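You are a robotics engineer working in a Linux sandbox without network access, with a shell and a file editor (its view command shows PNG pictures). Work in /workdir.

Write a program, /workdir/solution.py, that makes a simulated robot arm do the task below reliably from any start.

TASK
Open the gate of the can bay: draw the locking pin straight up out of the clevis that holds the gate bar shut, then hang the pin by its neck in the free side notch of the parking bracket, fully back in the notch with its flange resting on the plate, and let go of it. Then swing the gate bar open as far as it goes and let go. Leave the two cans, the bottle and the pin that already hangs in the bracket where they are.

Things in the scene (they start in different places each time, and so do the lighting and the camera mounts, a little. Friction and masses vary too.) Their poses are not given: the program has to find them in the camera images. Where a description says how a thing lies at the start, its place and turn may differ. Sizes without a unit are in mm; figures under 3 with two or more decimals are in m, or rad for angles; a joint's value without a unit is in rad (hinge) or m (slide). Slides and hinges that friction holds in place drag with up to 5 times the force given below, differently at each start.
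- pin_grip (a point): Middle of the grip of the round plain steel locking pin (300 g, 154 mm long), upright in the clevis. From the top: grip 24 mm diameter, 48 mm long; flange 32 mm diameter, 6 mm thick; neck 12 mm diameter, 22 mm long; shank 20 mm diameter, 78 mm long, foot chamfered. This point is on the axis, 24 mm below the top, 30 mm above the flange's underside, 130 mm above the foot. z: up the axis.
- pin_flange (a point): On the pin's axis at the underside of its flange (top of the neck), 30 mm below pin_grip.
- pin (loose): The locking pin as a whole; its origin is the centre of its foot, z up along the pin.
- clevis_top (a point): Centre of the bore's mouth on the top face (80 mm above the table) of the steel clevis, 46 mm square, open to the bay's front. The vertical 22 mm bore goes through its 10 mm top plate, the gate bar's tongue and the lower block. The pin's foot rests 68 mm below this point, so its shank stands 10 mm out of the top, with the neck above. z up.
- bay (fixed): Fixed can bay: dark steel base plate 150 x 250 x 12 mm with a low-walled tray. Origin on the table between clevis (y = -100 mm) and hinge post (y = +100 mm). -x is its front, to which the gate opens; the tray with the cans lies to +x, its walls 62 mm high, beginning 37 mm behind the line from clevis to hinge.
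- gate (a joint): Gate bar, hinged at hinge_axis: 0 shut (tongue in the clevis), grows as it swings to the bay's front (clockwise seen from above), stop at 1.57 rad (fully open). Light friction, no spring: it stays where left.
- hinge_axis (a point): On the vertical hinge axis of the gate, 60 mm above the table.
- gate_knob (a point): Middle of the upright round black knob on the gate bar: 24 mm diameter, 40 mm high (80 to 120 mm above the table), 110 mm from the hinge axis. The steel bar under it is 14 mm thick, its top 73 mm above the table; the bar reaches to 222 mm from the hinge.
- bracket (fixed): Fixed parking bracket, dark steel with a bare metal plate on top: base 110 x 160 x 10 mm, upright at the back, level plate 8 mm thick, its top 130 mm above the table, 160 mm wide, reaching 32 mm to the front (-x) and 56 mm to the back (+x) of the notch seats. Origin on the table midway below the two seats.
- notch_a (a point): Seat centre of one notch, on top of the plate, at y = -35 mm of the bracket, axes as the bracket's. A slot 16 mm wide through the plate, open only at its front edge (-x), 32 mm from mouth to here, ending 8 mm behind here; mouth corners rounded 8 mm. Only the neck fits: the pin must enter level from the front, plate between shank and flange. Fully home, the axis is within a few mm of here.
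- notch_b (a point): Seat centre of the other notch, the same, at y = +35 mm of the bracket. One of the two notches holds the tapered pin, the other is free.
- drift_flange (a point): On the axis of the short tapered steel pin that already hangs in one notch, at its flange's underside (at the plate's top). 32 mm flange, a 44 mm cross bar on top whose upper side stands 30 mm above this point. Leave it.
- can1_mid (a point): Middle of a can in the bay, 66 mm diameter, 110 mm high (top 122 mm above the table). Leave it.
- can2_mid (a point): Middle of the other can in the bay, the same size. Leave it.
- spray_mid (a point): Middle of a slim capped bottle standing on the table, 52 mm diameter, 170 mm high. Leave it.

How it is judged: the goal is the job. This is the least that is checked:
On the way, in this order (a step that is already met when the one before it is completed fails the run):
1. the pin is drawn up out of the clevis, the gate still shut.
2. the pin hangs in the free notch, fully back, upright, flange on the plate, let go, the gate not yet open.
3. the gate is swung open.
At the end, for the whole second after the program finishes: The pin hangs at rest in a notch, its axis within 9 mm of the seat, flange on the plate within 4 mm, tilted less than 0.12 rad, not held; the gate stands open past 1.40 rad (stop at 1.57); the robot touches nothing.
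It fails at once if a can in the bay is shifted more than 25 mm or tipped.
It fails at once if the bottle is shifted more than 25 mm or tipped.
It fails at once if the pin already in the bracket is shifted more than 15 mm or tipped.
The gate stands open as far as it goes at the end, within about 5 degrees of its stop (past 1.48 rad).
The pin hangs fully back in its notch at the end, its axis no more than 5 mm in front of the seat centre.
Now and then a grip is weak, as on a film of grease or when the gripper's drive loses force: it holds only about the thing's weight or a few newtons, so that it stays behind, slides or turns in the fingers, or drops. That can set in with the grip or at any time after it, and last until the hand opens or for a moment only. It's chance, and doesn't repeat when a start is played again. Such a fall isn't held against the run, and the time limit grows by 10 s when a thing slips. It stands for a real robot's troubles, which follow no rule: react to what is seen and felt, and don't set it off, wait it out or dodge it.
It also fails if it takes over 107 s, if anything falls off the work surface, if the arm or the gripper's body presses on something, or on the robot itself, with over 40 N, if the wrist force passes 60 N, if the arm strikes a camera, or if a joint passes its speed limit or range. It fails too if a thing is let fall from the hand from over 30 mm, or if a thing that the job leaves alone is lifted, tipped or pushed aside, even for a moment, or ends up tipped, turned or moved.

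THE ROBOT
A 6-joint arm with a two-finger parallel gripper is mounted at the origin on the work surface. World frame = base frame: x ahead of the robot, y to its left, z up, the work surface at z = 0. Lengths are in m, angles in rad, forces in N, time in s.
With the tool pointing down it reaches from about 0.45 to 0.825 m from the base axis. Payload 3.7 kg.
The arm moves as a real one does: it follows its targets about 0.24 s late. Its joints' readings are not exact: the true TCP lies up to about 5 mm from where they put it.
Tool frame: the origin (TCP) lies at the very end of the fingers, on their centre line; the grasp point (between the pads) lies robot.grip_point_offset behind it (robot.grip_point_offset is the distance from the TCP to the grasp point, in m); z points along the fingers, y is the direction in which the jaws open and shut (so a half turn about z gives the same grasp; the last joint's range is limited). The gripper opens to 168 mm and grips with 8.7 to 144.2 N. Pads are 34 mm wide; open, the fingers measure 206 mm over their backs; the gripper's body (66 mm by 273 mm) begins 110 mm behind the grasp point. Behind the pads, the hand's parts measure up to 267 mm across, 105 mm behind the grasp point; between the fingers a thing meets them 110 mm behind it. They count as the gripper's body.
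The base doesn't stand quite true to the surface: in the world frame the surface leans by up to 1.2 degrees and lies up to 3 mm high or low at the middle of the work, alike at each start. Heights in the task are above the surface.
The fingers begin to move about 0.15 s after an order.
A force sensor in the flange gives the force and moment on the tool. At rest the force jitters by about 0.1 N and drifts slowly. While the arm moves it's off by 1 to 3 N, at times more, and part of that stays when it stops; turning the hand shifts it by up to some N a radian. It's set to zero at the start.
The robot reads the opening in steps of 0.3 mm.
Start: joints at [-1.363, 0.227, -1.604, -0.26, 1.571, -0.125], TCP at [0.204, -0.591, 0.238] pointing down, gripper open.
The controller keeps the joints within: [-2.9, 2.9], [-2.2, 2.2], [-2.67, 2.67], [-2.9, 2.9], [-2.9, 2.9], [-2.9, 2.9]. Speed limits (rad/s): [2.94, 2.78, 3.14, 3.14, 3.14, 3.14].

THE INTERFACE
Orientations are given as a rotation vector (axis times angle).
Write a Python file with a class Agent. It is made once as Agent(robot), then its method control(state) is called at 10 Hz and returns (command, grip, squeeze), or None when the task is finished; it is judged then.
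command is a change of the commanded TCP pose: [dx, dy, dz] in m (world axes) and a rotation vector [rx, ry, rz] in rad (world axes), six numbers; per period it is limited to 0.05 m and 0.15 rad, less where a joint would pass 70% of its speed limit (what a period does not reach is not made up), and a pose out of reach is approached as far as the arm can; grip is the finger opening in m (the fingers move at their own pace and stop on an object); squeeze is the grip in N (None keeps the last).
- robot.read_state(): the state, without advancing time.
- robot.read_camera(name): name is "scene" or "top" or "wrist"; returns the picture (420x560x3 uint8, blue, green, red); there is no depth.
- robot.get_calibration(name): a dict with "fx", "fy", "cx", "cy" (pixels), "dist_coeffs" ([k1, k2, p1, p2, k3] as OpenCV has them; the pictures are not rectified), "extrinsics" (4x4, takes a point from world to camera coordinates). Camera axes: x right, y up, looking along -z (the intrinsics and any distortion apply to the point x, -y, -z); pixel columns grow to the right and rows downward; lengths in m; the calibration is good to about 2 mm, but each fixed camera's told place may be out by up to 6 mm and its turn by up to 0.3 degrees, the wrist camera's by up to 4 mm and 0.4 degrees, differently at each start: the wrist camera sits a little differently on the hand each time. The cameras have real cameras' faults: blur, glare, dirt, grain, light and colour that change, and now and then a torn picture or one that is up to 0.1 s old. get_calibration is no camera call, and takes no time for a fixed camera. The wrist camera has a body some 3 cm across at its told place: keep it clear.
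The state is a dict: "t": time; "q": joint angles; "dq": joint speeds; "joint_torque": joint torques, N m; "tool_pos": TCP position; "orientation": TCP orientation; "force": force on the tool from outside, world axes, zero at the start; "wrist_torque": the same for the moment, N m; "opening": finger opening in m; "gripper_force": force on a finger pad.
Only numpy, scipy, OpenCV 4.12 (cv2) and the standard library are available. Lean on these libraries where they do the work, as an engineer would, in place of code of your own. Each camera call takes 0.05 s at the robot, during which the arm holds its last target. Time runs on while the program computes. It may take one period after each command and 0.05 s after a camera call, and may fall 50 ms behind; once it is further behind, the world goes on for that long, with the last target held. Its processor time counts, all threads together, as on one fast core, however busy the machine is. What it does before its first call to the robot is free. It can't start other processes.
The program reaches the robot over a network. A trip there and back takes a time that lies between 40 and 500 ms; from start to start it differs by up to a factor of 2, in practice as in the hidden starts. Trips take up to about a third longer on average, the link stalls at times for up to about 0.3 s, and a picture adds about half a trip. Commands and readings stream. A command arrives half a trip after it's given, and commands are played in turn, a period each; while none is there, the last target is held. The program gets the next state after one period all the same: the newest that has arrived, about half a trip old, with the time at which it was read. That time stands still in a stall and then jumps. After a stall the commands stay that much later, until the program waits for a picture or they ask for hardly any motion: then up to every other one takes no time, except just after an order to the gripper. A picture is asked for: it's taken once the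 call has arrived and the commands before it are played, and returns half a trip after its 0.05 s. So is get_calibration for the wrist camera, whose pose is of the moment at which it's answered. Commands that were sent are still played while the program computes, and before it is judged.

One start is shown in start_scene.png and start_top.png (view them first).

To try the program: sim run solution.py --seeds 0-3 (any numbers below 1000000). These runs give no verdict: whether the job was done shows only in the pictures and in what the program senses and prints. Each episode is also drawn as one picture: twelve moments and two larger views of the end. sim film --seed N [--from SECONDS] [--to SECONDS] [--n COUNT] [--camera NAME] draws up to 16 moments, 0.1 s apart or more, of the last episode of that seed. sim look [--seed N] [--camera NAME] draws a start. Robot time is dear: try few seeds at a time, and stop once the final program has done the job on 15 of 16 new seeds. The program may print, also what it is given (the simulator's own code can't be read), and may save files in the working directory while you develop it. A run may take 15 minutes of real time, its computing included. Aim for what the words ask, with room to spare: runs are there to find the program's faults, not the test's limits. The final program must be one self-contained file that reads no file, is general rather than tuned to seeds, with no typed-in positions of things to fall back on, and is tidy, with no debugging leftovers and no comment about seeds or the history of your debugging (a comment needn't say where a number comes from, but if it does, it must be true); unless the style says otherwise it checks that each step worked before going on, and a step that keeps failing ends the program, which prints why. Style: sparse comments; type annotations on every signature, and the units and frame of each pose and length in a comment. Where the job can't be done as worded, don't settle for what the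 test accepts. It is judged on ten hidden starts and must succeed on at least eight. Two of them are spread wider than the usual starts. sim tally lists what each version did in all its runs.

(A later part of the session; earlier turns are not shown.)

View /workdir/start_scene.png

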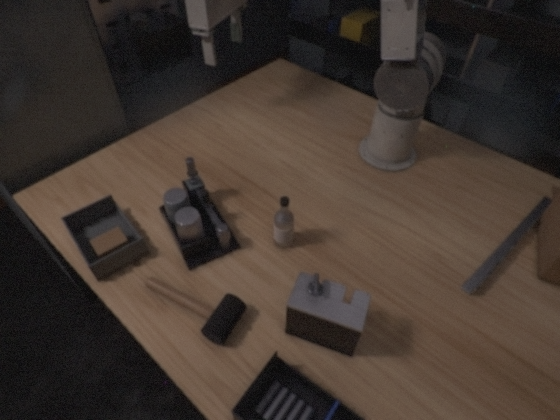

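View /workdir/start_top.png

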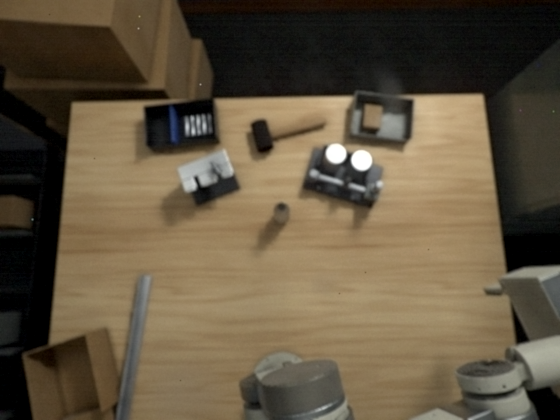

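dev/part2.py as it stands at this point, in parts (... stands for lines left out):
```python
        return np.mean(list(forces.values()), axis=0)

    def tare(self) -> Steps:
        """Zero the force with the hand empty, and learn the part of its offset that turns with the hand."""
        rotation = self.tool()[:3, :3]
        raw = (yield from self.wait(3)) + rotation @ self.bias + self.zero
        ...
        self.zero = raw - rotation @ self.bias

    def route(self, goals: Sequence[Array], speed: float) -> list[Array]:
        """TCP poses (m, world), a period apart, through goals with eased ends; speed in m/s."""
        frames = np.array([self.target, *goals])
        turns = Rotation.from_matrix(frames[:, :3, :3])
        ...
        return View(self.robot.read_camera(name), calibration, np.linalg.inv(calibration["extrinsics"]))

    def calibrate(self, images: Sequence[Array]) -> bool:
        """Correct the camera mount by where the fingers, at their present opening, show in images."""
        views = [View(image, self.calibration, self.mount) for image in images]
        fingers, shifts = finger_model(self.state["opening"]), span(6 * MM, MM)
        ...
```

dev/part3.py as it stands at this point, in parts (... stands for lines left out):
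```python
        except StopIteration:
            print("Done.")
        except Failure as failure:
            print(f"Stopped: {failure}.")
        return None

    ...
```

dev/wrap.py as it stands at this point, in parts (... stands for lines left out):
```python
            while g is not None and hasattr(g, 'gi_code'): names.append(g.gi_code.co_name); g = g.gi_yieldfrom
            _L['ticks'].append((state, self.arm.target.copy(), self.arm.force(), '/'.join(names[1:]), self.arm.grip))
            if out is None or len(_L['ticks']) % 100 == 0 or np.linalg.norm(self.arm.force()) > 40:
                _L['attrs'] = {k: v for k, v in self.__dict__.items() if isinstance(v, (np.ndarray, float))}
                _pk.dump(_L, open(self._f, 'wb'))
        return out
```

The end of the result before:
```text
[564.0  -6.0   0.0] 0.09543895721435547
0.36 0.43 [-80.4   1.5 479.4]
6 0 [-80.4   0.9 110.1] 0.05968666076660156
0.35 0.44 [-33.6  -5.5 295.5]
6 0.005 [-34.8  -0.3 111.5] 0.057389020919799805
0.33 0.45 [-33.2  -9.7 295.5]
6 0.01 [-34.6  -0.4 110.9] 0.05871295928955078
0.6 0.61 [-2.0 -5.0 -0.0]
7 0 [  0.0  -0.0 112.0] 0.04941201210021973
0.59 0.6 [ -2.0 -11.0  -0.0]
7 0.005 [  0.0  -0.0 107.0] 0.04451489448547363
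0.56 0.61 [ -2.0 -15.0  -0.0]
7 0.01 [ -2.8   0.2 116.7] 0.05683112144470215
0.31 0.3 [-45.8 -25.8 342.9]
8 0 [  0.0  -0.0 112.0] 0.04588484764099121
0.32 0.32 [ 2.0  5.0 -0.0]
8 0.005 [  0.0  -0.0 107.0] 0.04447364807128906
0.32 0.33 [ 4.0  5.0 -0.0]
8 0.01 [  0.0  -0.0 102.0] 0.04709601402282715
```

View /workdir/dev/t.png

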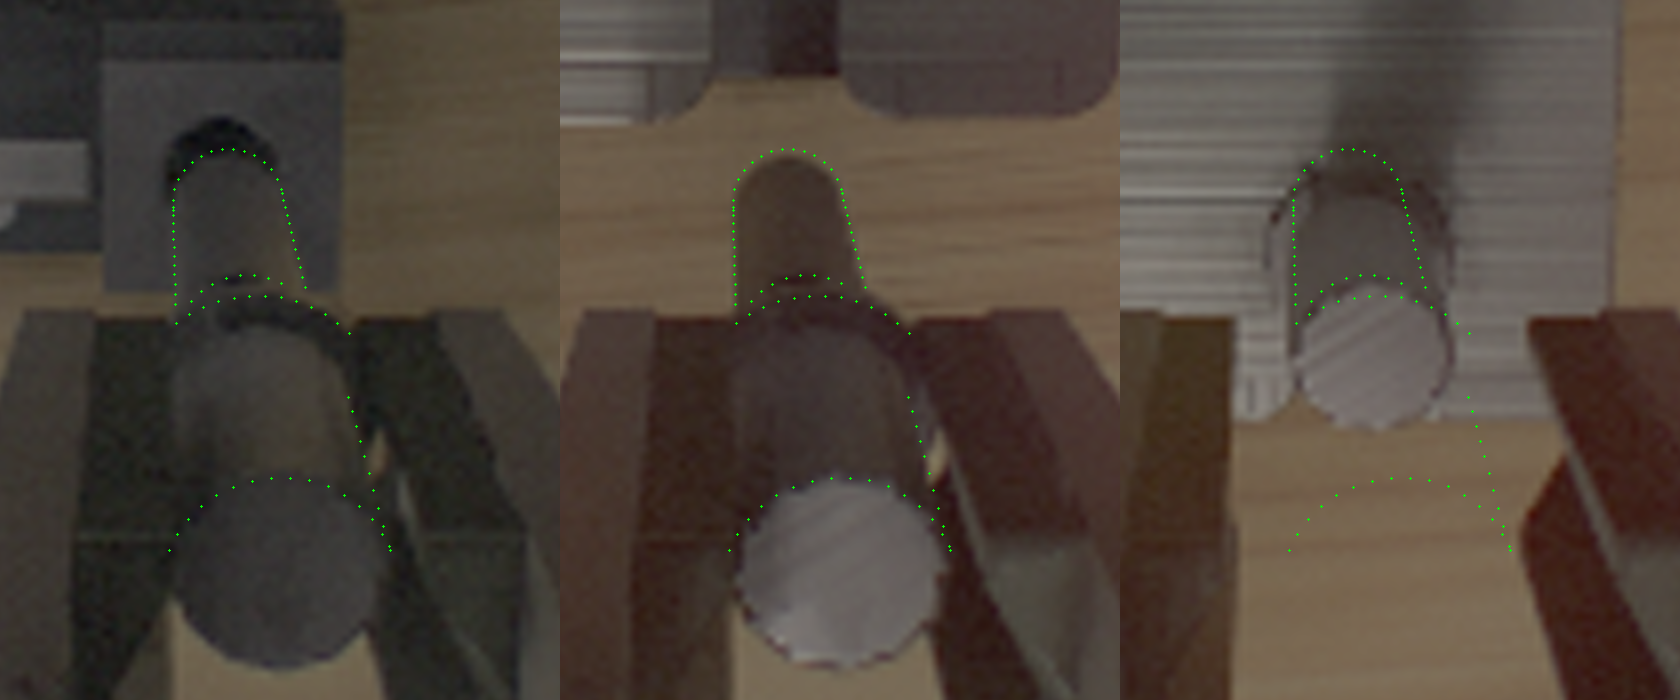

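```bash
cd /workdir/dev; cat > ed.py <<'E'
class Ed:
    def __init__(s,f): s.f=f; s.s=open(f).read()
    def rep(s,a,b):
        assert s.s.count(a)>=1,a
        s.s=s.s.replace(a,b); s.save()
    def between(s,a,b,new):
        i=s.s.index(a); j=s.s.index(b,i) if b else len(s.s); s.s=s.s[:i]+new+s.s[j:]; s.save()
    def save(s): open(s.f,'w').write(s.s)
E
python3 - <<'E'
from ed import Ed
e=Ed('part1.py')
e.rep("model.box((-36, -140, -200), (36, 140, -116))","model.box((-28, -140, -200), (28, 140, -121))")
e.rep("self.arc(x, y, top, radius, step=2.0)","self.arc(x, y, top, radius - 0.4, step=2.0)")
e.rep("foot + 1, 10, step","foot + 4, 10, step");e.rep("10, foot + 1, foot + 78","10, foot + 4, foot + 78")
e.rep('''def notch_models''','''def rims_model() -> Model:
    """The rims of the pin alone, which show how far it has slid or turned in the hand."""
    model = Model()
    model.cylinders = PIN.cylinders
    for z, radius in ((4, 10), (106, 15.6), (154, 11.6)):
        model.arc(0, 0, z, radius, step=1.5)
    return model


def notch_models''')
e.rep("GATE = add","PIN_RIMS = rims_model()\nGATE = add")
e.between("def gauge(",None,'''def gauge(held: Array, tool: Array, view: View) -> Array | None:
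    """The pin's new pose (m, tool frame) if it has moved from held in a hand at tool (m, world)."""
    pivot, play = pose((0, 0, -0.012)), span(MM, MM)

    def best(tilts: Array, slides: Vector, reach: float) -> tuple[Array, float]:
        # tilts (rad) about the jaw axis; slides and reach (m) along the fingers
        frames = [tool @ pivot @ pose(rotvec=(0, tilt, 0)) @ pose((0, 0, 0.012 + slide)) @ held
                  for tilt in tilts for slide in slides]
        return search(PIN_RIMS, frames, grid(play, play, span(reach, MM)) @ tool[:3, :3].T, [view])

    unmoved = best(span(0.02, 0.01), (0.0,), 2 * MM)[1]
    frame, score = best(span(0.6, 0.015), (0.016,), 0.022)
    print('gauge', round(unmoved, 2), round(score, 2), (np.linalg.inv(tool @ held) @ frame)[[0,2,0], [3,3,2]] * 1e3)  #D
    return np.linalg.inv(tool) @ frame if score > unmoved + 0.07 else None


def novelty(view: View, before: View) -> View:
    """view without the edges that the same camera showed before."""
    old = np.max([np.linalg.norm(gradient, axis=2) for gradient in before.gradient], axis=0)
    new = np.max([np.linalg.norm(gradient, axis=2) for gradient in view.gradient], axis=0)
    keep = (1 - 1.2 * cv2.dilate(old, np.ones((3, 3))) / (new + 1e-6)).clip(0)[..., None]
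    novel = copy(view)
    novel.gradient = [gradient * keep for gradient in view.gradient]
    return novel
''')
E
python3 f.py | grep -v '^8'
cat > part2.py <<'E'


# ---------------------------------------------------------------- kinematics

SHOULDER, UPPER_ARM, FOREARM, WRIST_LINK, SIDE_OFFSET, HAND = 0.3096, 0.3346, 0.3257, 0.2302, 0.078, 0.3134  # m
DOWN = pose(rotvec=(np.pi, 0, 0))  # tool pose pointing down, in any upright frame


def forward(q: Array) -> Array:
    # TCP pose (m, world) at joint angles q (rad)
    return (turn(q[0]) @ pose((0, SIDE_OFFSET, SHOULDER), (0, q[1], 0)) @ pose(UPPER_ARM * UP, (0, -q[2], 0))
            @ pose(FOREARM * UP, (0, q[3] - np.pi / 2, 0)) @ pose((WRIST_LINK, 0, 0), (q[4] - np.pi / 2, 0, 0))
            @ turn(-q[5]) @ DOWN @ pose(HAND * UP))


def inverse(tool: Array) -> Array | None:
    """Joint angles (rad) for a TCP pose (m, world); None near limits, singularities or the arm's own base."""
    x, y, z = apply(tool, -HAND * UP)
    if np.hypot(x, y) < 0.3:
        return None
    q0 = np.arctan2(y, x) - np.arcsin(SIDE_OFFSET / np.hypot(x, y))
    local = turn(-q0) @ tool @ DOWN
    pitch, roll = np.arctan2(local[0, 2], local[2, 2]), -np.arcsin(local[1, 2].clip(-1, 1))
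    out = np.sqrt(x * x + y * y - SIDE_OFFSET ** 2) - WRIST_LINK * np.cos(pitch)
    up = z + WRIST_LINK * np.sin(pitch) - SHOULDER
    if not 0.168 < np.hypot(out, up) < 0.65 or out < 0.11 or abs(roll) > 1.05 or not -0.3 < pitch < 1.7:
        return None
    elbow = np.arccos((out ** 2 + up ** 2 - UPPER_ARM ** 2 - FOREARM ** 2) / (2 * UPPER_ARM * FOREARM))
    q1 = np.arctan2(out, up) - np.arctan2(FOREARM * np.sin(elbow), UPPER_ARM + FOREARM * np.cos(elbow))
    q = np.array([q0, q1, -elbow, pitch + np.pi / 2 - q1 - elbow, roll + np.pi / 2,
                  -np.arctan2(local[1, 0], local[1, 1])])
    return q if (np.abs(q) < (1.6, 2.1, 2.63, 2.8, 2.8, 2.85)).all() else None


def rotation_between(start: Array, end: Array) -> Array:
    # rotation vector (rad, world axes) from one world pose to another
    return Rotation.from_matrix(end[:3, :3] @ start[:3, :3].T).as_rotvec()


def raised(frame: Array, height: float) -> Array:
    # a world pose moved up by height (m)
    return pose(height * UP) @ frame


def heading(frame: Array) -> float:
    # yaw (rad) of a world pose's x axis
    return float(np.arctan2(frame[1, 0], frame[0, 0]))


# ---------------------------------------------------------------- motion

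Steps = Generator[Array, None, Any]  # yields one command (m and rad, world axes) per period


class Arm:
    """Smooth and compliant moves, force readings and pictures."""

    def __init__(self, robot: Any) -> None:
        self.robot = robot
        self.calibration = robot.get_calibration("wrist")
        self.state = robot.read_state()
        self.readings = deque([self.state], maxlen=4)
        self.target = self.tool()  # commanded TCP pose; m, world
        self.mount = np.linalg.inv(self.calibration["extrinsics"] @ self.target)  # camera pose; m, tool frame
        self.grip = float(self.state["opening"])  # m
        self.squeeze = SQUEEZE
        self.idle = [(self.target[:3, :3], np.array(self.state["force"]))]
        self.bias = np.zeros(3)  # N, tool axes
        self.zero = np.zeros(3)  # N, world axes

    def update(self, state: dict) -> None:
        if state["t"] > self.state["t"]:
            self.state = state
            self.readings.append(state)

    def tool(self) -> Array:
        # measured TCP pose; m, world
        return pose(self.state["tool_pos"], self.state["orientation"])

    def force(self, count: int = 1) -> Array:
        # N, world axes: mean of the last readings, from the last tare
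        return np.mean([state["force"] - apply(pose(rotvec=state["orientation"]), self.bias)
                        for state in list(self.readings)[-count:]], axis=0) - self.zero

    def step(self, target: Array) -> Array:
        # target: TCP pose; m, world
        command = np.r_[target[:3, 3] - self.target[:3, 3], rotation_between(self.target, target)]
        self.target = target
        return command

    def wait(self, duration: float = PERIOD / 2) -> Steps:
        until = self.state["t"] + duration
        while self.state["t"] < until:
            yield np.zeros(6)

    def tare(self) -> Steps:
        """Zero the force with the hand empty, and learn the part of its offset that turns with the hand."""
        yield from self.wait(0.25)
        rotation = self.tool()[:3, :3]
        raw = self.force(3) + rotation @ self.bias + self.zero
        self.idle.append((rotation, raw))
        rotations, forces = (np.array(column) for column in zip(*self.idle))
        design = np.vstack([*(rotations - rotations.mean(0)), 0.1 * np.eye(3)])
        self.bias = np.linalg.lstsq(design, np.r_[(forces - forces.mean(0)).ravel(), 0, 0, 0], rcond=None)[0]
        self.zero = raw - rotation @ self.bias

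    def route(self, goals: Sequence[Array], speed: float) -> list[Array]:
        """TCP poses (m, world), a period apart, through goals with eased ends; speed in m/s."""
        frames = np.array([self.target, *goals])
        turns = Rotation.from_matrix(frames[:, :3, :3])
        lengths = np.linalg.norm(np.diff(frames[:, :3, 3], axis=0), axis=1)
        angles = (turns[1:] * turns[:-1].inv()).magnitude()
        times = np.r_[0, np.cumsum(np.maximum(lengths / speed, angles / 1.1) + 1e-6)]
        pace = np.convolve(np.ones(int(np.ceil(times[-1] / PERIOD))), np.hanning(5 if speed < 0.1 else 8)[1:-1])
        clock = (np.cumsum(pace) / pace.sum() * times[-1]).clip(0, times[-1])
        places = np.column_stack([np.interp(clock, times, axis) for axis in frames[:, :3, 3].T])
        return [pose(*each) for each in zip(places, Slerp(times, turns)(clock).as_rotvec())]

    def move(self, *goals: Array, speed: float = 0.3, soft: Array | None = None,
             watch: Callable[[], None] | None = None) -> Steps:
        """Move through TCP poses (m, world) at speed (m/s), yielding along the soft axes (columns, world)."""
        given = np.zeros(3)  # m, world
        for frame in self.route(goals, speed):
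            if np.linalg.norm(self.force()) > 25:
                raise Setback("the hand met resistance")
            if watch:
                watch()
            if soft is not None:
                force = soft @ (soft.T @ self.force())
                given += unit(force) * np.clip(0.02 * MM * (np.linalg.norm(force) - 1.5), 0, 0.3 * MM)
            yield self.step(pose(given) @ frame)

    def settle(self) -> Steps:
        """Wait for the arm to reach its target, and make up what the controller left out."""
        for _ in range(3):
            since = self.state["t"]
            while self.state["t"] < since + 1.5 or np.abs(self.state["dq"]).max() > 0.05:
                yield from self.wait()
                if np.linalg.norm(self.force()) > 25:
                    raise Setback("the hand met resistance")
                if (np.linalg.norm(self.state["tool_pos"] - self.target[:3, 3]) < 1.5 * MM
                        and np.linalg.norm(rotation_between(self.tool(), self.target)) < 0.01
                        and np.abs(self.state["dq"]).max() < 0.02):
                    return
            if np.linalg.norm(self.force()) > 10:
                break
            goal, self.target = self.target, self.tool()
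            yield from self.move(goal, speed=0.1)
        raise Setback("the arm did not reach its target")

    def go(self, *goals: Array, speed: float = 0.3) -> Steps:
        # goals: TCP poses; m, world. speed: m/s
        yield from self.move(*goals, speed=speed)
        yield from self.settle()

    def halt(self) -> Steps:
        """Stop, and take back any commanded motion that is pressing on something."""
        for _ in range(9):
            if np.linalg.norm(self.force()) > 7:
                yield from map(self.step, self.route([pose(unit(self.force()) * MM) @ self.tool()], 0.09))
                yield from self.wait(0.7)
                return
            yield from self.wait()

    def creep(self, direction: Array, limit: float, threshold: float, speed: float = 0.003) -> Steps:
        """Edge along direction (world) by up to limit (m) at speed (m/s); gives whether it met threshold (N)."""
        free, count = self.force(4), round(limit / (speed * PERIOD))
        for index in range(count + 7):
            seen = self.state["t"]
            yield self.step(pose(direction * speed * PERIOD * (index < count)) @ self.target)
            while self.state["t"] == seen:
                yield np.zeros(6)
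            if (free - self.force()) @ direction > threshold:
                lead = (self.target[:3, 3] - self.state["tool_pos"]) @ direction
                yield self.step(pose(-direction * (lead + 0.3 * MM)) @ self.target)
                return True
        return False

    def close(self, squeeze: float = SQUEEZE) -> Steps:
        """Shut the fingers on the pin's grip."""
        self.grip, self.squeeze = 0.0, squeeze
        start = self.state
        while self.state["t"] < start["t"] + 2.5:
            yield from self.wait()
            last = [state["opening"] for state in self.readings][-3:]
            if np.ptp(last) < 0.5 * MM and last[-1] < start["opening"] - 2 * MM:
                break
        if not 0.020 < self.state["opening"] < 0.027:
            raise Setback("the fingers missed the pin's grip")

    def open(self, opening: float) -> Steps:
        # opening: m
        self.grip = opening
        for _ in range(30):
            yield from self.wait()
            if abs(self.state["opening"] - opening) < 2 * MM:
                return
        raise Failure("the fingers do not reach their opening")

    def look(self) -> View:
        image = self.robot.read_camera("wrist")
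        self.update(self.robot.read_state())
        view = View(image, self.calibration, self.tool() @ self.mount)
        view.masks.append((hand_model(self.state["opening"]), self.tool()))
        return view

    def look_from(self, name: str) -> View:
        calibration = self.robot.get_calibration(name)
        return View(self.robot.read_camera(name), calibration, np.linalg.inv(calibration["extrinsics"]))

    def calibrate(self, images: Sequence[Array]) -> bool:
        """Correct the camera mount by where the fingers, at their present opening, show in images."""
        views = [View(image, self.calibration, self.mount) for image in images]
        fingers, shifts = finger_model(self.state["opening"]), span(6 * MM, MM)
        guess = search(fingers, [np.eye(4)], grid(shifts, shifts, shifts[::2]), views)[0]
        tool, share = refine(fingers, guess, views, (0.004, 0.004, 0.004, 0, 0, 0.004))
        if share > 0.5:
            self.mount = np.linalg.inv(tool) @ self.mount
        return share > 0.5


# ---------------------------------------------------------------- planning

def hand_probes(opening: float) -> Array:
    # points (m, tool frame) on the fingers at an opening (m), the gripper's body, the camera and the wrist
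    half = opening / 2
    return np.vstack([grid(span(0.017, 0.017), (-half - 0.02, -half, half, half + 0.02), np.linspace(-0.1, 0, 8)),
                      grid(span(0.033, 0.033), span(0.137, 0.0274), (-0.116, -0.15, -0.185, -0.22)),
                      grid((0.06, 0.105), (-0.033, 0.0), (-0.203, -0.237)),
                      grid(span(0.055, 0.055), span(0.055, 0.0275), (-0.25, -0.29, -0.33, -0.37))])


class Workplace:
    """Where things stand, and ways around them."""

    def __init__(self, bay: Array, bracket: Array, bottle: Array, notch: float) -> None:
        self.bay, self.bracket = bay, bracket  # poses; m, world
        self.bottle = bottle  # foot; m, world
        self.notch = notch  # y of the free notch; m, bracket frame

    def upright(self, spot: Array, yaw: float, height: float = 0.0) -> Array:
        """World pose square to the table, height (m) above it at spot (m, world), turned by yaw (rad)."""
        fixtures = np.array([self.bay, self.bracket])
        normal, offsets = unit(fixtures[:, :3, 2].sum(0)), spot[:2] - fixtures[:, :2, 3]
        level = np.average(fixtures[:, 2, 3] - offsets @ normal[:2], weights=1 / ((offsets ** 2).sum(1) + 1e-6))
        return pose((*spot[:2], level + height), np.cross(UP, normal)) @ turn(yaw)

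    def in_notch(self, x: float, lift: float = 0.0) -> Array:
        # pin pose (m, world) at x (m, bracket frame) on the free notch's line, flange lift (m) above the plate
        return self.bracket @ pose((x, self.notch, PLATE_TOP - FLANGE + lift))

    def gate(self, angle: float) -> Array:
        # gate pose (m, world) at an opening angle (rad)
        return self.bay @ pose(HINGE) @ turn(-angle)

    def fixtures(self) -> list[tuple[Model, Array]]:
        # models with their poses; m, world
        return [(SHUT_BAY, self.bay), (BRACKET, self.bracket)]

    def clearance(self, points: Array, loose_only: bool = False) -> Array:
        # m, from points (m, world) to the nearest obstacle
        bottle, drift = Model(), Model()
        bottle.cylinder(0, 0, 32, 0, 175)
        drift.cylinder(0, -self.notch / MM, 22, 60, 160)
        solids = [(bottle, pose(self.bottle)), (drift, self.bracket), *([] if loose_only else self.fixtures())]
        return np.min([model.distance(apply(np.linalg.inv(frame), points)) for model, frame in solids], axis=0)

    def floor(self, points: Array) -> Array:
        # m above the table, of the base plate under each point (m, world)
        return np.max([model.boxes[0][1, 2] * (box_distance(points, frame, model.boxes[0]) == 0)
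                       for model, frame in self.fixtures()], axis=0)

    def lying(self, middle: Array, yaw: float) -> Array:
        """World pose of the pin at rest with its centre of mass over middle (m, world), head toward yaw (rad)."""
        along = np.r_[np.linspace(0.004, 0.078, 12), 0.103, np.linspace(0.11, PIN_LENGTH, 8)] - PIN_MIDDLE
        radii = np.r_[[0.010] * 12, 0.016, [0.012] * 8]
        rests = self.floor(middle + np.outer(along, turn(yaw)[:3, 0])) + radii
        pitches = span(0.3, 0.005)
        heights = (rests - np.outer(pitches, along)).max(1)
        return (self.upright(middle, yaw, heights.min()) @ pose(rotvec=(0, np.pi / 2 - pitches[heights.argmin()], 0))
                @ pose(-PIN_MIDDLE * UP))

    def room(self, spots: Array) -> Array:
        # m to spare around the upright pin, and the fingers on it, low over spots (m, world)
        return np.min([self.clearance(spots * (1, 1, 0) + z * UP) - radius
                       for z, radius in ((0.01, 0.012), (0.07, 0.012), (0.12, 0.02))]
                      + [self.clearance(spots * (1, 1, 0) + 0.14 * UP, loose_only=True) - 0.032], axis=0)

    def lane(self, start: Array, goal: Array) -> Array | None:
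        """Spots (m, world) from start to goal over which the pin can be carried close to the table."""
        spots = table_spots(0.01, 0.37, 0.72)
        room = self.room(spots)
        spots, room = spots[room > 0.01], room[room > 0.01]
        cost = 1 + 10 * (1 - room / 0.05).clip(0) ** 2 + 30 * (0.45 - np.linalg.norm(spots, axis=1)).clip(0)
        tree = KDTree(spots[:, :2])
        gaps, (first, last) = tree.query([start[:2], goal[:2]])
        links = tree.sparse_distance_matrix(tree, 0.023, output_type="coo_matrix")
        links.data *= cost[links.col]
        lengths, previous = dijkstra(links.tocsr(), indices=last, return_predecessors=True)
        if gaps.max() > 0.015 or lengths[first] > 2.5 or self.room(np.array([start, goal])).min() < 0.008:
            return None
        nodes = [first]
        while nodes[-1] != last:
            nodes.append(previous[nodes[-1]])
        return np.vstack([start, gaussian_filter1d(spots[nodes], 1.0, axis=0, mode="nearest")[1:-1], goal])

    def transit(self, start: Array, goal: Array, probes: Array) -> list[Array] | None:
        """TCP poses (m, world) up from start, across by the joints and down to goal, with probes (m, tool) clear."""
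        for height in (0.2, 0.26, 0.34):
            ends = [inverse(raised(end, max(0.0, height - end[2, 3]))) for end in (start, goal)]
            if ends[0] is None or ends[1] is None:
                continue
            way = [forward(q) for q in np.linspace(*ends, 24)]
            points = np.vstack([apply(frame, probes) for frame in way])
            if points[:, 2].min() > 0.03 and self.clearance(points).min() > 0.02:
                return [*way, goal]
        return None

    def stand_plan(self, tool: Array, held: Array) -> tuple[Array, list[Array]] | None:
        """A pose (m, world) to stand the pin, held so (m, tool frame), and TCP poses from tool to just above it."""
        pin, grasp = tool @ held, np.linalg.inv(held)
        spots = table_spots(0.04, 0.4, 0.68)
        spots = np.vstack([pin[:3, 3], spots[np.abs(spots[:, 1]) < 0.35]])
        spots = spots[self.room(spots) > 0.025]
        hand = hand_probes(0.05)
        probes = np.vstack([hand, apply(held, grid((0.0,), (0.0,), np.linspace(0, PIN_LENGTH, 7)))])
        jaw = heading(pin @ turn(np.pi / 2)) - np.pi / 2
        options = [(spot, swing) for spot in spots for swing in span(3.0, 0.3)]
        for spot, swing in sorted(options, key=lambda o: np.linalg.norm(o[0][:2] - pin[:2, 3]) + 0.1 * abs(o[1])):
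            standing = self.upright(spot, jaw + swing)
            goal = standing @ grasp
            if inverse(goal) is None or inverse(raised(goal, 0.07)) is None:
                continue
            if apply(goal, hand)[:, 2].min() > 0.02 and self.clearance(apply(goal, hand)).min() > 0.02:
                way = self.transit(tool, raised(goal, 0.01), probes)
                if way:
                    return standing, way
        return None

    def upright_grasp(self, pin: Array, opening: float) -> Array:
        """TCP pose (m, world) on an upright pin (a world pose), with room for fingers at an opening (m)."""
        tools = [pin @ turn(yaw) @ GRASP for yaw in (0.0, 0.5, -0.5, 1.0, -1.0, np.pi / 2, -np.pi / 2)]
        return max(tools, key=lambda tool: min(0.015, self.clearance(apply(tool, hand_probes(opening)), True).min()))

    def lying_grasp(self, pin: Array) -> Array:
        """TCP pose (m, world) on the grip of a lying pin (a world pose) from which it can be stood up."""
        to_foot = np.arctan2(-pin[1, 2], -pin[0, 2])
        for margin in (0.012, 0.004):
            for lean, depth in ((0.6, 0.004), (0.3, 0.008), (0.0, 0.011), (-0.2, 0.009)):
                for side in (0.0, np.pi):
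                    tool = (pose(apply(pin, 0.133 * UP)) @ turn(to_foot) @ pose(rotvec=(0, -lean, 0))
                            @ turn(side) @ DOWN @ pose(depth * UP))
                    points = np.vstack([apply(raised(tool, z), hand_probes(0.044)) for z in np.arange(0, 0.14, 0.015)])
                    if (inverse(tool) is not None and self.clearance(points).min() > margin
                            and self.stand_plan(tool, np.linalg.inv(tool) @ pin)):
                        return tool
        raise Failure("the pin lies where the hand cannot take it up")
E
cat > part3.py <<'E'


# ---------------------------------------------------------------- the job

GRASP = pose(HOLD * UP) @ DOWN  # TCP pose on the upright pin; m, pin frame
OVERVIEW = pose((0.47, 0.0, 0.33)) @ DOWN  # TCP pose with the table ahead in view; m, world
TRAVEL_HEIGHT = 0.215  # m, world z at which the empty fingers clear everything
CARRY_HEIGHT = 0.018  # m, the pin's foot above the table
LINE_UP = -0.075  # m, x in the bracket frame where the pin is lined up with the notch
NECK_LIFT = 0.007  # m, flange above the plate with the plate midway along the neck
ATTEMPTS = 6


class Agent:
    def __init__(self, robot: Any) -> None:
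        self.arm = Arm(robot)
        self.place: Workplace
        self.before: list[View] = []  # overview and scene pictures from before the pin was moved
        self.pin: Array | None = None  # where the loose pin is thought to be; m, world
        self.held: Array | None = None  # pose of the pin in the hand; m, tool frame
        self.steps = self.run()

    def control(self, state: dict) -> tuple[Array, float, float] | None:
        self.arm.update(state)
        try:
            return next(self.steps), self.arm.grip, self.arm.squeeze
        except StopIteration:
            print("Done: the pin hangs in its notch and the gate is open.")
        except Failure as failure:
            print(f"Stopped: {failure}.")
        return None

    def run(self) -> Steps:
        yield from self.persist("finding things", self.survey)
        yield from self.persist("parking the pin", self.park_pin)
        yield from self.persist("opening the gate", self.open_gate)

    def persist(self, name: str, step: Callable[[], Steps]) -> Steps:
        for _ in range(ATTEMPTS):
            try:
                yield from step()
                return
            except Setback as setback:
                print(f"{self.arm.state['t']:.1f} s, {name}: {setback}.")
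                yield from self.arm.halt()
        raise Failure(f"{name} failed {ATTEMPTS} times")

    def travel(self, goal: Array) -> Steps:
        """Take the empty hand over everything to a TCP pose (m, world)."""
        start, way = self.arm.target, None
        swing = np.linalg.norm(rotation_between(start, goal))
        if swing > 1.0:
            way = self.place.transit(start, goal, hand_probes(self.arm.grip))
        if swing < 0.2 and np.linalg.norm((goal - start)[:2, 3]) < 0.01:
            way = [goal]
        over = [raised(end, max(0.0, TRAVEL_HEIGHT - end[2, 3])) for end in (start, goal)]
        yield from self.arm.go(*(way or [*over, goal]))

    def sight(self, model: Model, guess: Array, name: str,
              masks: Sequence[tuple[Model, Array]] = ()) -> tuple[Array, View]:
        """A fixture's pose (m, world) from a fresh wrist picture, and that picture."""
        near = grid(span(12 * MM, 2 * MM), span(12 * MM, 2 * MM))
        for _ in range(3):
            view = self.arm.look()
            masked = view.behind(masks)
            start = search(model, [guess @ turn(yaw) for yaw in span(0.02, 0.02)], near, [masked])[0]
            frame, share = refine(model, start, [masked], FIXTURE_SPREAD)
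            if share > 0.55:
                return frame, view
        raise Setback(f"the {name} is not seen where it was")

    def survey(self) -> Steps:
        arm = self.arm
        top, first = arm.look_from("top"), arm.look()
        yield from arm.go(OVERVIEW, speed=0.35)
        yield from arm.tare()
        wide, scene = arm.look(), arm.look_from("scene")
        if not arm.calibrate([first.image, wide.image]):
            raise Setback("the wrist camera does not show the fingers")
        wide.camera = arm.tool() @ arm.mount
        spots, frames = table_spots(0.008, 0.38, 0.83), []
        for model, name in ((LOCKED_BAY, "bay"), (BRACKET, "bracket")):
            frames.append(find_fixture(model, spots, top, wide))
            if frames[-1] is None:
                raise Setback(f"the {name} is not found")
            spots = spots[box_distance(spots, frames[-1], model.boxes[0]) > 0.02]
        bottle = find_bottle([(BAY, frames[0]), (BRACKET, frames[1])], [top, wide, scene])
        if bottle is None:
            raise Setback("the bottle is not found")
        self.place = Workplace(*frames, bottle, free_notch(frames[1], wide))
        self.before = [wide, scene]
        self.pin = self.place.bay @ pose(PIN_SEAT)

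    # ------------------------------------------------------------ the pin

    def park_pin(self) -> Steps:
        """Carry on from wherever the pin is until it is seen hanging fully back in the notch."""
        if self.held is not None:
            yield from self.secure()
        elif self.arm.grip == 0:
            yield from self.release()
        for _ in range(5):
            if self.held is not None:
                yield from self.bring()
                yield from self.insert()
            elif self.pin is None:
                yield from self.find_pin()
            elif self.pin[2, 2] < 0.7:
                yield from self.pick_lying()
                yield from self.stand()
            elif self.in_clevis(self.pin):
                yield from self.draw()
            elif not self.in_slot(self.pin):
                yield from self.pick_standing()
            elif (yield from self.hangs_home()):
                return
            else:
                yield from self.take(self.pin @ GRASP, 0.036)
                yield from self.seat(3 * MM)
        if self.pin is None or not self.in_slot(self.pin) or not (yield from self.hangs_home()):
            raise Setback("the pin is not home yet")

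    def in_clevis(self, pin: Array) -> bool:
        # pin: pose; m, world
        offset = apply(np.linalg.inv(self.place.bay), pin[:3, 3]) - PIN_SEAT
        return bool(np.linalg.norm(offset[:2]) < 0.012 and offset[2] < 0.068)

    def in_slot(self, pin: Array) -> bool:
        # pin: pose; m, world
        x, y, z = apply(np.linalg.inv(self.place.bracket) @ pin, FLANGE * UP)
        return bool(-0.034 < x < 0.02 and abs(y - self.place.notch) < 0.015 and abs(z - PLATE_TOP) < 0.018)

    def feel_grip(self) -> None:
        arm = self.arm
        if arm.state["opening"] < 0.018:
            raise Setback("the pin fell out of the fingers")
        if max(state["gripper_force"] for state in arm.readings) < 0.4 * arm.squeeze:
            raise Setback("the grip lost its force")

    def feel_weight(self) -> None:
        self.feel_grip()
        if self.arm.force(4)[2] > -0.7:
            raise Setback("the hand no longer bears the pin's weight")

    def carry(self, *pins: Array, speed: float, soft: Array | None = None,
              watch: Callable[[], None] | None = None) -> Steps:
        # pins: poses (m, world) for the held pin; speed: m/s; soft: axes (world) to yield along
        grasp = np.linalg.inv(self.held)
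        yield from self.arm.move(*(pin @ grasp for pin in pins), speed=speed, soft=soft, watch=watch)

    def take(self, tool: Array, opening: float) -> Steps:
        """Come down on the upright pin at a TCP pose (m, world) with an opening (m), and grip it."""
        arm = self.arm
        arm.grip = opening
        yield from self.travel(tool @ pose(-0.055 * UP))
        yield from arm.go(tool, speed=0.09)
        yield from arm.tare()
        yield from arm.close()
        self.held, self.pin = np.linalg.inv(GRASP), None

    def release(self, opening: float = 0.036) -> Steps:
        # opening: m
        arm = self.arm
        if self.held is not None:
            self.held, self.pin = None, arm.tool() @ self.held
        yield from arm.open(opening)
        yield from arm.move(raised(arm.target, 0.065), speed=0.12)

    def draw(self) -> Steps:
        """Grip the pin and draw it straight up out of the clevis."""
        arm, place = self.arm, self.place
        arm.grip = 0.04
        yield from self.travel(place.upright_grasp(place.bay @ pose(PIN_SEAT), 0.04) @ pose(-0.065 * UP))
        place.bay, _ = self.sight(LOCKED_BAY, place.bay, "bay")
        yield from self.take(place.upright_grasp(place.bay @ pose(PIN_SEAT), 0.04), 0.04)
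        level = place.bay[:3, :2]
        yield from arm.move(arm.target @ pose(-0.060 * UP), speed=0.06, soft=level, watch=self.feel_grip)
        yield from arm.settle()
        if gauge(self.held, arm.tool(), arm.look()) is not None:
            raise Setback("the pin slid in the fingers")
        self.feel_weight()
        yield from arm.move(arm.target @ pose(-0.030 * UP), speed=0.06, soft=level)

    def bring(self) -> Steps:
        """Carry the pin to the front of the free notch, low where there is a way."""
        place, pin = self.place, self.arm.target @ self.held
        start = pin[:3, 3]
        if box_distance(start, place.bay, BAY.boxes[0]) < 0.03 and start[2] > 0.08:
            start = apply(place.bay, (-0.08, PIN_SEAT[1], 0))
        lane = place.lane(start, place.in_notch(LINE_UP)[:3, 3])
        if lane is None:
            goal = place.in_notch(-0.058, NECK_LIFT)
            way = [raised(pin, 0.2 - pin[2, 3]), raised(goal, 0.2 - goal[2, 3]), goal]
        else:
            yaws = np.linspace(heading(pin), heading(place.bracket), len(lane))
            way = [place.upright(spot, yaw, CARRY_HEIGHT) for spot, yaw in zip(lane, yaws)]
            way.insert(0, raised(way[0], pin[2, 3] - way[0][2, 3]))
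        yield from self.carry(*way, speed=0.18, watch=self.feel_weight)
        yield from self.arm.settle()

    def insert(self) -> Steps:
        """Line the neck up with the free notch by a fresh picture, then seat the pin."""
        arm, place = self.arm, self.place
        place.bracket, view = self.sight(BRACKET, place.bracket, "bracket", [(PIN, arm.tool() @ self.held)])
        place.notch = free_notch(place.bracket, view)
        if gauge(self.held, arm.tool(), view) is not None:
            raise Setback("the pin moved in the fingers")
        x, y, _ = apply(np.linalg.inv(place.bracket), arm.target[:3, 3])
        if abs(y - place.notch) > 0.02:
            yield from self.carry(place.in_notch(x, NECK_LIFT), speed=0.09, watch=self.feel_weight)
        yield from self.carry(place.in_notch(-0.052, NECK_LIFT), speed=0.07, watch=self.feel_weight)
        yield from self.seat(NECK_LIFT)

    def seat(self, lift: float) -> Steps:
        """Slide the neck to the slot's end, flange lift (m) above the plate, set it down and let go."""
        arm, place = self.arm, self.place
        back, side, up = place.bracket[:3, :3].T
        free = arm.force(4)

        def watch() -> None:
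            if (free - arm.force(2)) @ back > 8:
                raise Setback("the pin caught on its way into the notch")
            if arm.state["opening"] < 0.018:
                raise Setback("the pin fell out of the fingers")

        x = apply(np.linalg.inv(place.bracket), arm.target[:3, 3])[0]
        yield from self.carry(place.in_notch(x, lift), place.in_notch(-1 * MM, lift),
                              speed=0.04, soft=side[:, None], watch=watch)
        yield from arm.creep(back, 6 * MM, 2.5)
        yield from arm.move(pose((2 * MM - lift) * up) @ arm.target, speed=0.015)
        if arm.force(3)[2] < -0.7:
            yield from arm.creep(-up, 6 * MM, 2.0)
        yield from self.release()

    def hangs_home(self) -> Steps:
        """Look at the hanging pin; gives whether it is fully back in the notch."""
        place = self.place
        self.arm.grip = 0.06
        yield from self.travel(place.in_notch(-0.03, 0.075) @ GRASP)
        place.bracket, view = self.sight(BRACKET, place.bracket, "bracket", [(PIN, self.pin)])
        views = [view.behind(place.fixtures())]
        shifts = grid(span(4 * MM, MM), span(2 * MM, MM)) @ place.bracket[:3, :3].T
        guess = search(PIN, [place.in_notch(x) for x in np.arange(-0.032, 0.001, 0.008)], shifts, views)[0]
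        self.pin, share = refine(PIN, guess, views, (0.002, 0.002, 0.0005, 0.01, 0.01, 0))
        if share < 0.4:
            self.pin = None
            raise Setback("the pin is not seen in the notch")
        print('hang', apply(np.linalg.inv(place.bracket) @ self.pin, FLANGE * UP) * 1e3, share)  #D
        return apply(np.linalg.inv(place.bracket) @ self.pin, FLANGE * UP)[0] > -2 * MM

    # ------------------------------------------------------------ after a slip

    def secure(self) -> Steps:
        """Find out what became of the held pin, and put it down for a fresh grip unless it is still held well."""
        arm, place = self.arm, self.place
        pin = arm.target @ self.held
        if arm.state["opening"] < 0.018:
            self.held, self.pin = None, pin if self.in_clevis(pin) or self.in_slot(pin) else None
            yield from self.release()
        elif self.in_clevis(pin):
            lift = apply(np.linalg.inv(place.bay), pin[:3, 3])[2] - PIN_SEAT[2]
            arm.squeeze = 9.0
            yield from arm.move(arm.target @ pose((lift - 0.02) * UP), speed=0.05, soft=place.bay[:3, :2])
            yield from self.release(0.04)
        elif self.in_slot(pin):
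            yield from self.release()
        else:
            moved = gauge(self.held, arm.tool(), arm.look())
            if moved is not None:
                self.held = moved
            weak = arm.state["gripper_force"] < 0.4 * arm.squeeze
            if weak or not np.allclose(self.held @ GRASP, np.eye(4)):
                yield from self.stand()
            else:
                arm.zero[2] += arm.force(4)[2] + PIN_WEIGHT

    def stand(self) -> Steps:
        """Stand the held pin on its foot on a free part of the table."""
        arm = self.arm
        plan = self.place.stand_plan(arm.target, self.held)
        if plan is None:
            raise Failure("there is no room to stand the pin up")
        way = plan[1]
        yield from arm.go(*way, speed=0.2)
        if arm.state["opening"] < 0.018:
            raise Setback("the pin fell out of the fingers")
        yield from arm.wait(0.3)
        yield from arm.creep(-UP, 0.02, 1.8, speed=0.005)
        yield from arm.wait(0.3)
        yield from self.release(0.05)

    def find_pin(self) -> Steps:
        """Find a fallen pin by the edges that are new since the survey."""
        arm, place = self.arm, self.place
        arm.grip = 0.168
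        yield from self.travel(OVERVIEW)
        views = [novelty(view, before).behind(place.fixtures())
                 for view, before in zip((arm.look(), arm.look_from("scene")), self.before)]
        spots, near = table_spots(0.006, 0.3, 0.8), grid(span(6 * MM, 1.5 * MM), span(6 * MM, 1.5 * MM))
        flat = pose(0.015 * UP, (0, np.pi / 2, 0)) @ pose(-PIN_MIDDLE * UP)
        guesses = [place.bay @ pose(PIN_SEAT), *(place.in_notch(x) for x in (-0.028, -0.016, -0.004))]
        for guess in candidates(PIN.thinned(3), [np.eye(4)], spots, views, 2):
            guesses.append(place.upright(guess[:3, 3], heading(place.bracket), place.floor(guess[:3, 3])))
        turns = [turn(yaw) @ flat for yaw in np.arange(0, 2 * np.pi, 0.1)]
        for guess in candidates(PIN.thinned(3), turns, busiest(spots, views[0]), views[:1], 2):
            guesses += self.lying_near(guess)
        self.pin, score = search(PIN, guesses, near, views[:1])
        print('found', self.pin[:3, 3], self.pin[:3, 2], score)  #D
        if score < 0.1:
            self.pin = None
            raise Setback("the fallen pin is not found")

    def lying_near(self, pin: Array) -> list[Array]:
        # resting poses (m, world), either end first, about a lying pin's pose (m, world)
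        middle, yaw = apply(pin, PIN_LENGTH / 2 * UP), np.arctan2(pin[1, 2], pin[0, 2])
        yaws = [yaw + flip + change for flip in (0, np.pi) for change in span(0.09, 0.03)]
        return [self.place.lying(middle + (PIN_MIDDLE - PIN_LENGTH / 2) * turn(each)[:3, 0], each) for each in yaws]

    def inspect(self, guesses: Sequence[Array], spread: Vector) -> None:
        """Fix the loose pin's pose from a close picture, near one of guesses (m, world)."""
        views = [self.arm.look().behind(self.place.fixtures())]
        guess = search(PIN, guesses, grid(span(18 * MM, 1.5 * MM), span(18 * MM, 1.5 * MM)), views)[0]
        self.pin, share = refine(PIN, guess, views, spread)
        if share < 0.45:
            self.pin = None
            raise Setback("the pin is not where it was thought to be")

    def pick_standing(self) -> Steps:
        place, foot = self.place, self.pin[:3, 3]
        pin = place.upright(foot, heading(place.bracket), place.floor(foot))
        self.arm.grip = 0.08
        yield from self.travel(pin @ pose((-0.01, 0, 0.1)) @ GRASP)
        self.inspect([pin], (0.003, 0.003, 0.002, 0.003, 0.003, 0))
        yield from self.take(place.upright_grasp(self.pin, 0.04), 0.04)
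        yield from self.arm.go(raised(self.arm.target, CARRY_HEIGHT), speed=0.06)
        yield from self.arm.wait(0.3)

    def pick_lying(self) -> Steps:
        arm, place = self.arm, self.place
        middle = apply(self.pin, PIN_MIDDLE * UP)
        reach = max(np.linalg.norm(middle[:2]) - 0.06, 0.37)
        arm.grip = 0.168
        yield from self.travel(turn(np.arctan2(middle[1], middle[0])) @ pose((reach, 0, TRAVEL_HEIGHT)) @ DOWN)
        self.inspect(self.lying_near(self.pin), (0.002, 0.003, 0.003, 0.03, 0.01, 0))
        tool = place.lying_grasp(self.pin)
        arm.grip = 0.044
        yield from self.travel(raised(tool, 0.035))
        yield from arm.go(tool, speed=0.05)
        yield from arm.tare()
        yield from arm.close(60.0)
        held = np.linalg.inv(tool) @ self.pin
        across = pose(rotvec=(0, np.arctan2(held[0, 2], held[2, 2]), 0))
        self.held, self.pin = pose(apply(held, 0.133 * UP) * (1, 0, 1)) @ across @ pose(-0.133 * UP), None

    # ------------------------------------------------------------ the gate

    def gate_angle(self) -> float:
        """The gate's opening (rad) from a fresh wrist picture."""
        place = self.place
        place.bay, view = self.sight(BAY, place.bay, "bay")
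        views, angle = [view.behind([(BAY, place.bay)])], np.pi / 4
        for changes in (span(0.82, 0.02), span(0.02, 0.004)):
            gate, score = search(GATE, [place.gate(angle + change) for change in changes], np.zeros((1, 3)), views)
            angle = -heading(np.linalg.inv(place.bay) @ gate)
        print('gate', angle, score)  #D
        if score < 0.2:
            raise Setback("the gate bar is not seen")
        return angle

    def open_gate(self) -> Steps:
        """Swing the gate to its stop with the fingers either side of the knob, so that the hinge is not strained."""
        arm, place = self.arm, self.place

        def knob(angle: float, lead: float = 1.5 * MM) -> Array:
            # TCP pose (m, world) at a gate angle (rad), lead (m) ahead of the knob
            return place.gate(angle) @ pose(KNOB) @ pose((-lead, 0, 0)) @ turn(np.pi / 2) @ DOWN

        arm.grip, play = 0.034, 5 * MM
        yield from self.travel(raised(knob(0.0), 0.05))
        angle = self.gate_angle()
        yield from self.travel(raised(knob(angle), 0.03))
        yield from arm.go(knob(angle), speed=0.04)
        yield from arm.tare()
        yield from arm.move(*(knob(each, play) for each in np.linspace(min(angle, 1.4), 1.4, 30)), speed=0.08)
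        yield from arm.go(knob(1.47, play), knob(1.53, play), speed=0.03)
        yield from arm.creep(-place.gate(1.56)[:3, 0], 0.011, 4.0, speed=0.004)
        yield from arm.move(pose(2.5 * MM * place.gate(1.56)[:3, 0]) @ arm.target, speed=0.02)
        yield from arm.wait(0.3)
        yield from arm.go(raised(arm.target, 0.1), speed=0.12)
        if self.gate_angle() < 1.53:
            raise Setback("the gate stopped short of fully open")
E
python3 - <<'E'
from ed import Ed
e=Ed('part1.py')
e.rep('''class Failure(Exception):
    """A step that cannot be completed."""
''','''class Setback(Exception):
    """A step went wrong and can be tried again."""


class Failure(Exception):
    """The job cannot be completed."""
''')
e.rep("from collections.abc","from collections import deque\nfrom collections.abc")
e.rep("from scipy.optimize","from scipy.ndimage import gaussian_filter1d\nfrom scipy.optimize")
e.rep("HOLD = ","PIN_MIDDLE = 0.084  # m, z of the centre of mass in the pin frame\nPIN_WEIGHT = 3.0  # N\nSQUEEZE = 20.0  # N; the pin slides in the fingers before a collision overloads the wrist\nHOLD = ")
e.rep("KNOB = (0.0, -0.110, 0.090)","KNOB = (0.0, -0.107, 0.098)")
e.rep('''    def rays(''','''    def behind(self, solids: Sequence[tuple[Model, Array]]) -> "View":
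        # the same view with more solids (models and their poses; m, world) in the way
        view = copy(self)
        view.masks = [*self.masks, *solids]
        return view

    def rays(''')
e.rep('''def find_bottle(spots: Array, views: Sequence[View]) -> Array | None:
    """The bottle's foot (m, world), on one of spots (m, world)."""
''','''def find_bottle(fixtures: Sequence[tuple[Model, Array]], views: Sequence[View]) -> Array | None:
    """The bottle's foot (m, world), somewhere off the fixtures (models and their world poses)."""
    spots = table_spots(0.005, 0.28, 0.8)
    for model, frame in fixtures:
        spots = spots[box_distance(spots, frame, model.boxes[0]) > 0.02]
''')
e.rep('''    return foot if''','''    print('bottle', *(np.r_[f[:2], s].round(2) for f, s in found))  #D
    return foot if''')
e.s+='''

def busiest(spots: Array, view: View) -> Array:
    """The tenth of spots (m, world) with the most edges around them."""
    energy = cv2.GaussianBlur(sum((gradient ** 2).sum(2) for gradient in view.gradient).clip(0, 0.03), (0, 0), 6)
    found = sample(energy, view.project(spots + 0.015 * UP)[None])[0]
    return spots[found >= np.quantile(found, 0.9)]
''';e.save()
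e=Ed('wrap.py')
e.rep("_L['attrs'] = {k: v for k, v in self.__dict__.items() if isinstance(v, (np.ndarray, float))}","_L['place'] = dict(self.place.__dict__) if hasattr(self, 'place') else None; _L['mount'] = self.arm.mount")
E
cat > build.sh <<'E'
cd /workdir/dev; cat part1.py part2.py part3.py wrap.py > run.py; cat part1.py part2.py part3.py | grep -v '#D$' > ../solution.py; python3 -c "import run"
E
sh build.sh; cat > g.py <<'E'
from run import *
import pickle,time,glob
L=pickle.load(open(sorted(glob.glob('logs/*'))[0],'rb'))
p=Workplace(L['fits'][3][3],L['fits'][4][3],np.array([.578,.03,0]),-.035)
for st,*_ in L['ticks'][::100]:
    T=pose(st['tool_pos'],st['orientation']);print(np.abs(forward(st['q'])-T).max(),inverse(T)-st['q'])
t=time.time();l=p.lane(apply(p.bay,(-.08,-.1,0)),p.in_notch(LINE_UP)[:3,3]);print(l[::4,:2],p.room(l).min(),time.time()-t)
rng=np.random.default_rng(0);ok=0
for i in range(30):
    m=np.array([rng.uniform(.4,.52),rng.uniform(-.35,.35),0]);y=rng.uniform(-3.14,3.14);pin=p.lying(m,y);t=time.time()
    try: g=p.lying_grasp(pin);s=p.stand_plan(g,np.linalg.inv(g)@pin);print(m,round(y,1),np.arccos(-g[2,2]).round(2),g[2,3].round(4),s[0][:2,3],inverse(s[1][-1]).round(2),round(time.time()-t,2))
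    except Failure: print(m,round(y,1),'no',round(time.time()-t,2))
E
python3 g.py
```

```text
[562.7  -6.7   0.0] 0.09604787826538086
gauge 0.46 0.48 [  5.3  -4.9 -45.0]
6 0 None 0.10088324546813965
gauge 0.37 0.49 [  5.1 -10.9 -45.0]
6 0.005 [  5.1   0.0 117.9] 0.10450100898742676
gauge 0.31 0.49 [  4.8 -15.9 -45.0]
6 0.01 [  4.8   0.0 117.9] 0.09416317939758301
gauge 0.58 0.57 [-1.0 -4.0 -0.0]
7 0 None 0.0942995548248291
gauge 0.53 0.58 [-1.0 -9.0 -0.0]
7 0.005 None 0.089447021484375
gauge 0.4 0.58 [ -1.0 -14.0  -0.0]
7 0.01 [ -1.0   0.0 116.0] 0.08967375755310059
gauge 0.26 0.28 [-50.3 -28.3 366.3]
gauge 0.27 0.28 [-50.3 -27.9 380.2]
gauge 0.22 0.28 [-46.6 -29.0 366.3]
2.0264016561438725e-05 [-0.      0.     -0.     -0.0001 -0.     -0.    ]
3.246667532984249e-05 [-0.      0.     -0.0001 -0.0001  0.     -0.    ]
3.07512834592516e-05 [-0.      0.     -0.0001 -0.0001  0.     -0.    ]
3.0110317193549063e-05 [-0.      0.     -0.0001 -0.0001  0.     -0.    ]
3.7028320387030855e-05 [-0.      0.0001 -0.0001 -0.0001  0.     -0.    ]
[[ 0.4765 -0.3261]
 [ 0.46   -0.2894]
 [ 0.46   -0.21  ]
 [ 0.46   -0.13  ]
 [ 0.46   -0.05  ]
 [ 0.4606  0.03  ]
 [ 0.4794  0.11  ]
 [ 0.48    0.19  ]
 [ 0.4837  0.263 ]] 0.013246605386596163 0.022001981735229492
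[ 0.4764 -0.1611  0.    ] -2.9 no 1.16
[0.402  0.2193 0.    ] 2.6 0.6 0.0156 [0.4736 0.1755] [-0.05  0.66 -1.11  0.64  1.96  0.3 ] 0.03
[0.4728 0.1606 0.    ] 0.3 no 0.04
[0.5122 0.2211 0.    ] -3.1 0.3 0.0122 [0.33 0.24] [ 0.13  0.73 -1.15  0.88  1.95  0.14] 0.22
[ 0.5029 -0.3265  0.    ] 1.4 no 0.05
[0.4211 0.2542 0.    ] 0.3 0.3 0.0128 [0.3401 0.2327] [ 1.06  0.24 -2.04  0.1   0.56  2.48] 0.04
[ 0.436  -0.0541  0.    ] -3.0 no 0.59
[0.4149 0.1194 0.    ] 0.9 0.6 0.016 [0.3645 0.0526] [-0.81 -0.52 -2.58  0.02  2.36  0.89] 0.03
[ 0.4738 -0.0814  0.    ] 3.1 0.0 0.0063 [ 0.45 -0.16] [-1.01  0.95 -1.    1.14  2.37  0.02] 0.17
[0.5177 0.1299 0.    ] 0.9 0.3 0.0131 [0.45 0.04] [-0.76  0.07 -2.24  0.1   2.58  0.64] 0.06
[ 0.4826 -0.0778  0.    ] -2.3 0.6 0.014 [0.49 0.08] [ 0.27  0.72 -1.04  0.64  1.13 -0.38] 0.06
[0.4866 0.0177 0.    ] -1.2 0.6 0.0153 [0.4556 0.0957] [ 0.56  0.15 -2.31 -0.65  0.68 -1.25] 0.03
[0.4583 0.2726 0.    ] 2.7 0.6 0.0166 [0.49 0.24] [ 0.    0.62 -1.21  0.51  2.12  0.46] 0.05
[0.4429 0.0501 0.    ] -1.1 no 0.06
[ 0.4713 -0.1135  0.    ] -0.7 no 0.04
[ 0.5068 -0.191   0.    ] 0.8 no 0.06
[0.4101 0.2329 0.    ] 1.8 0.6 0.0164 [0.41 0.16] [-0.33  0.01 -2.14  0.03  2.3   0.74] 0.04
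[0.4287 0.2635 0.    ] -2.8 0.0 0.0081 [0.45 0.24] [ 0.85  1.07 -0.74  1.23  0.55 -0.06] 0.09
[ 0.4403 -0.2448  0.    ] -0.3 0.0 0.0054 [ 0.3606 -0.219 ] [-1.38  0.62 -1.59  0.84  2.45  0.06] 0.05
[ 0.4956 -0.1886  0.    ] -2.8 0.6 0.0093 [ 0.45 -0.2 ] [-0.27  0.86 -0.84  0.84  1.06 -0.33] 0.06
[ 0.4485 -0.211   0.    ] -2.6 0.6 0.0122 [ 0.49 -0.16] [-0.15  0.67 -1.15  0.52  1.02 -0.5 ] 0.03
[ 0.4696 -0.1409  0.    ] 1.1 0.3 0.0105 [ 0.4302 -0.2148] [-1.15  0.46 -1.64  0.49  2.4   0.42] 0.07
[0.4239 0.3095 0.    ] -0.8 no 0.35
[0.4127 0.0904 0.    ] 2.7 no 0.59
[0.4528 0.3182 0.    ] -0.0 0.0 0.0104 [0.3691 0.3183] [ 1.04  1.11 -0.65  1.26  0.68 -0.08] 0.05
[0.451  0.0841 0.    ] 3.1 0.0 0.0071 [0.45 0.04] [ 0.49  0.88 -1.11  1.04  0.58 -0.08] 0.13
[ 0.5139 -0.028   0.    ] 1.6 no 0.06
[0.4597 0.0205 0.    ] 1.8 0.6 0.0155 [ 0.4784 -0.0612] [-0.64  0.43 -1.52  0.4   2.11  0.46] 0.05
[0.4498 0.1641 0.    ] 1.3 0.3 0.0123 [0.4295 0.0828] [-0.69  0.03 -2.27  0.12  2.57  0.62] 0.06
[ 0.5118 -0.2695  0.    ] 1.4 no 0.06
```

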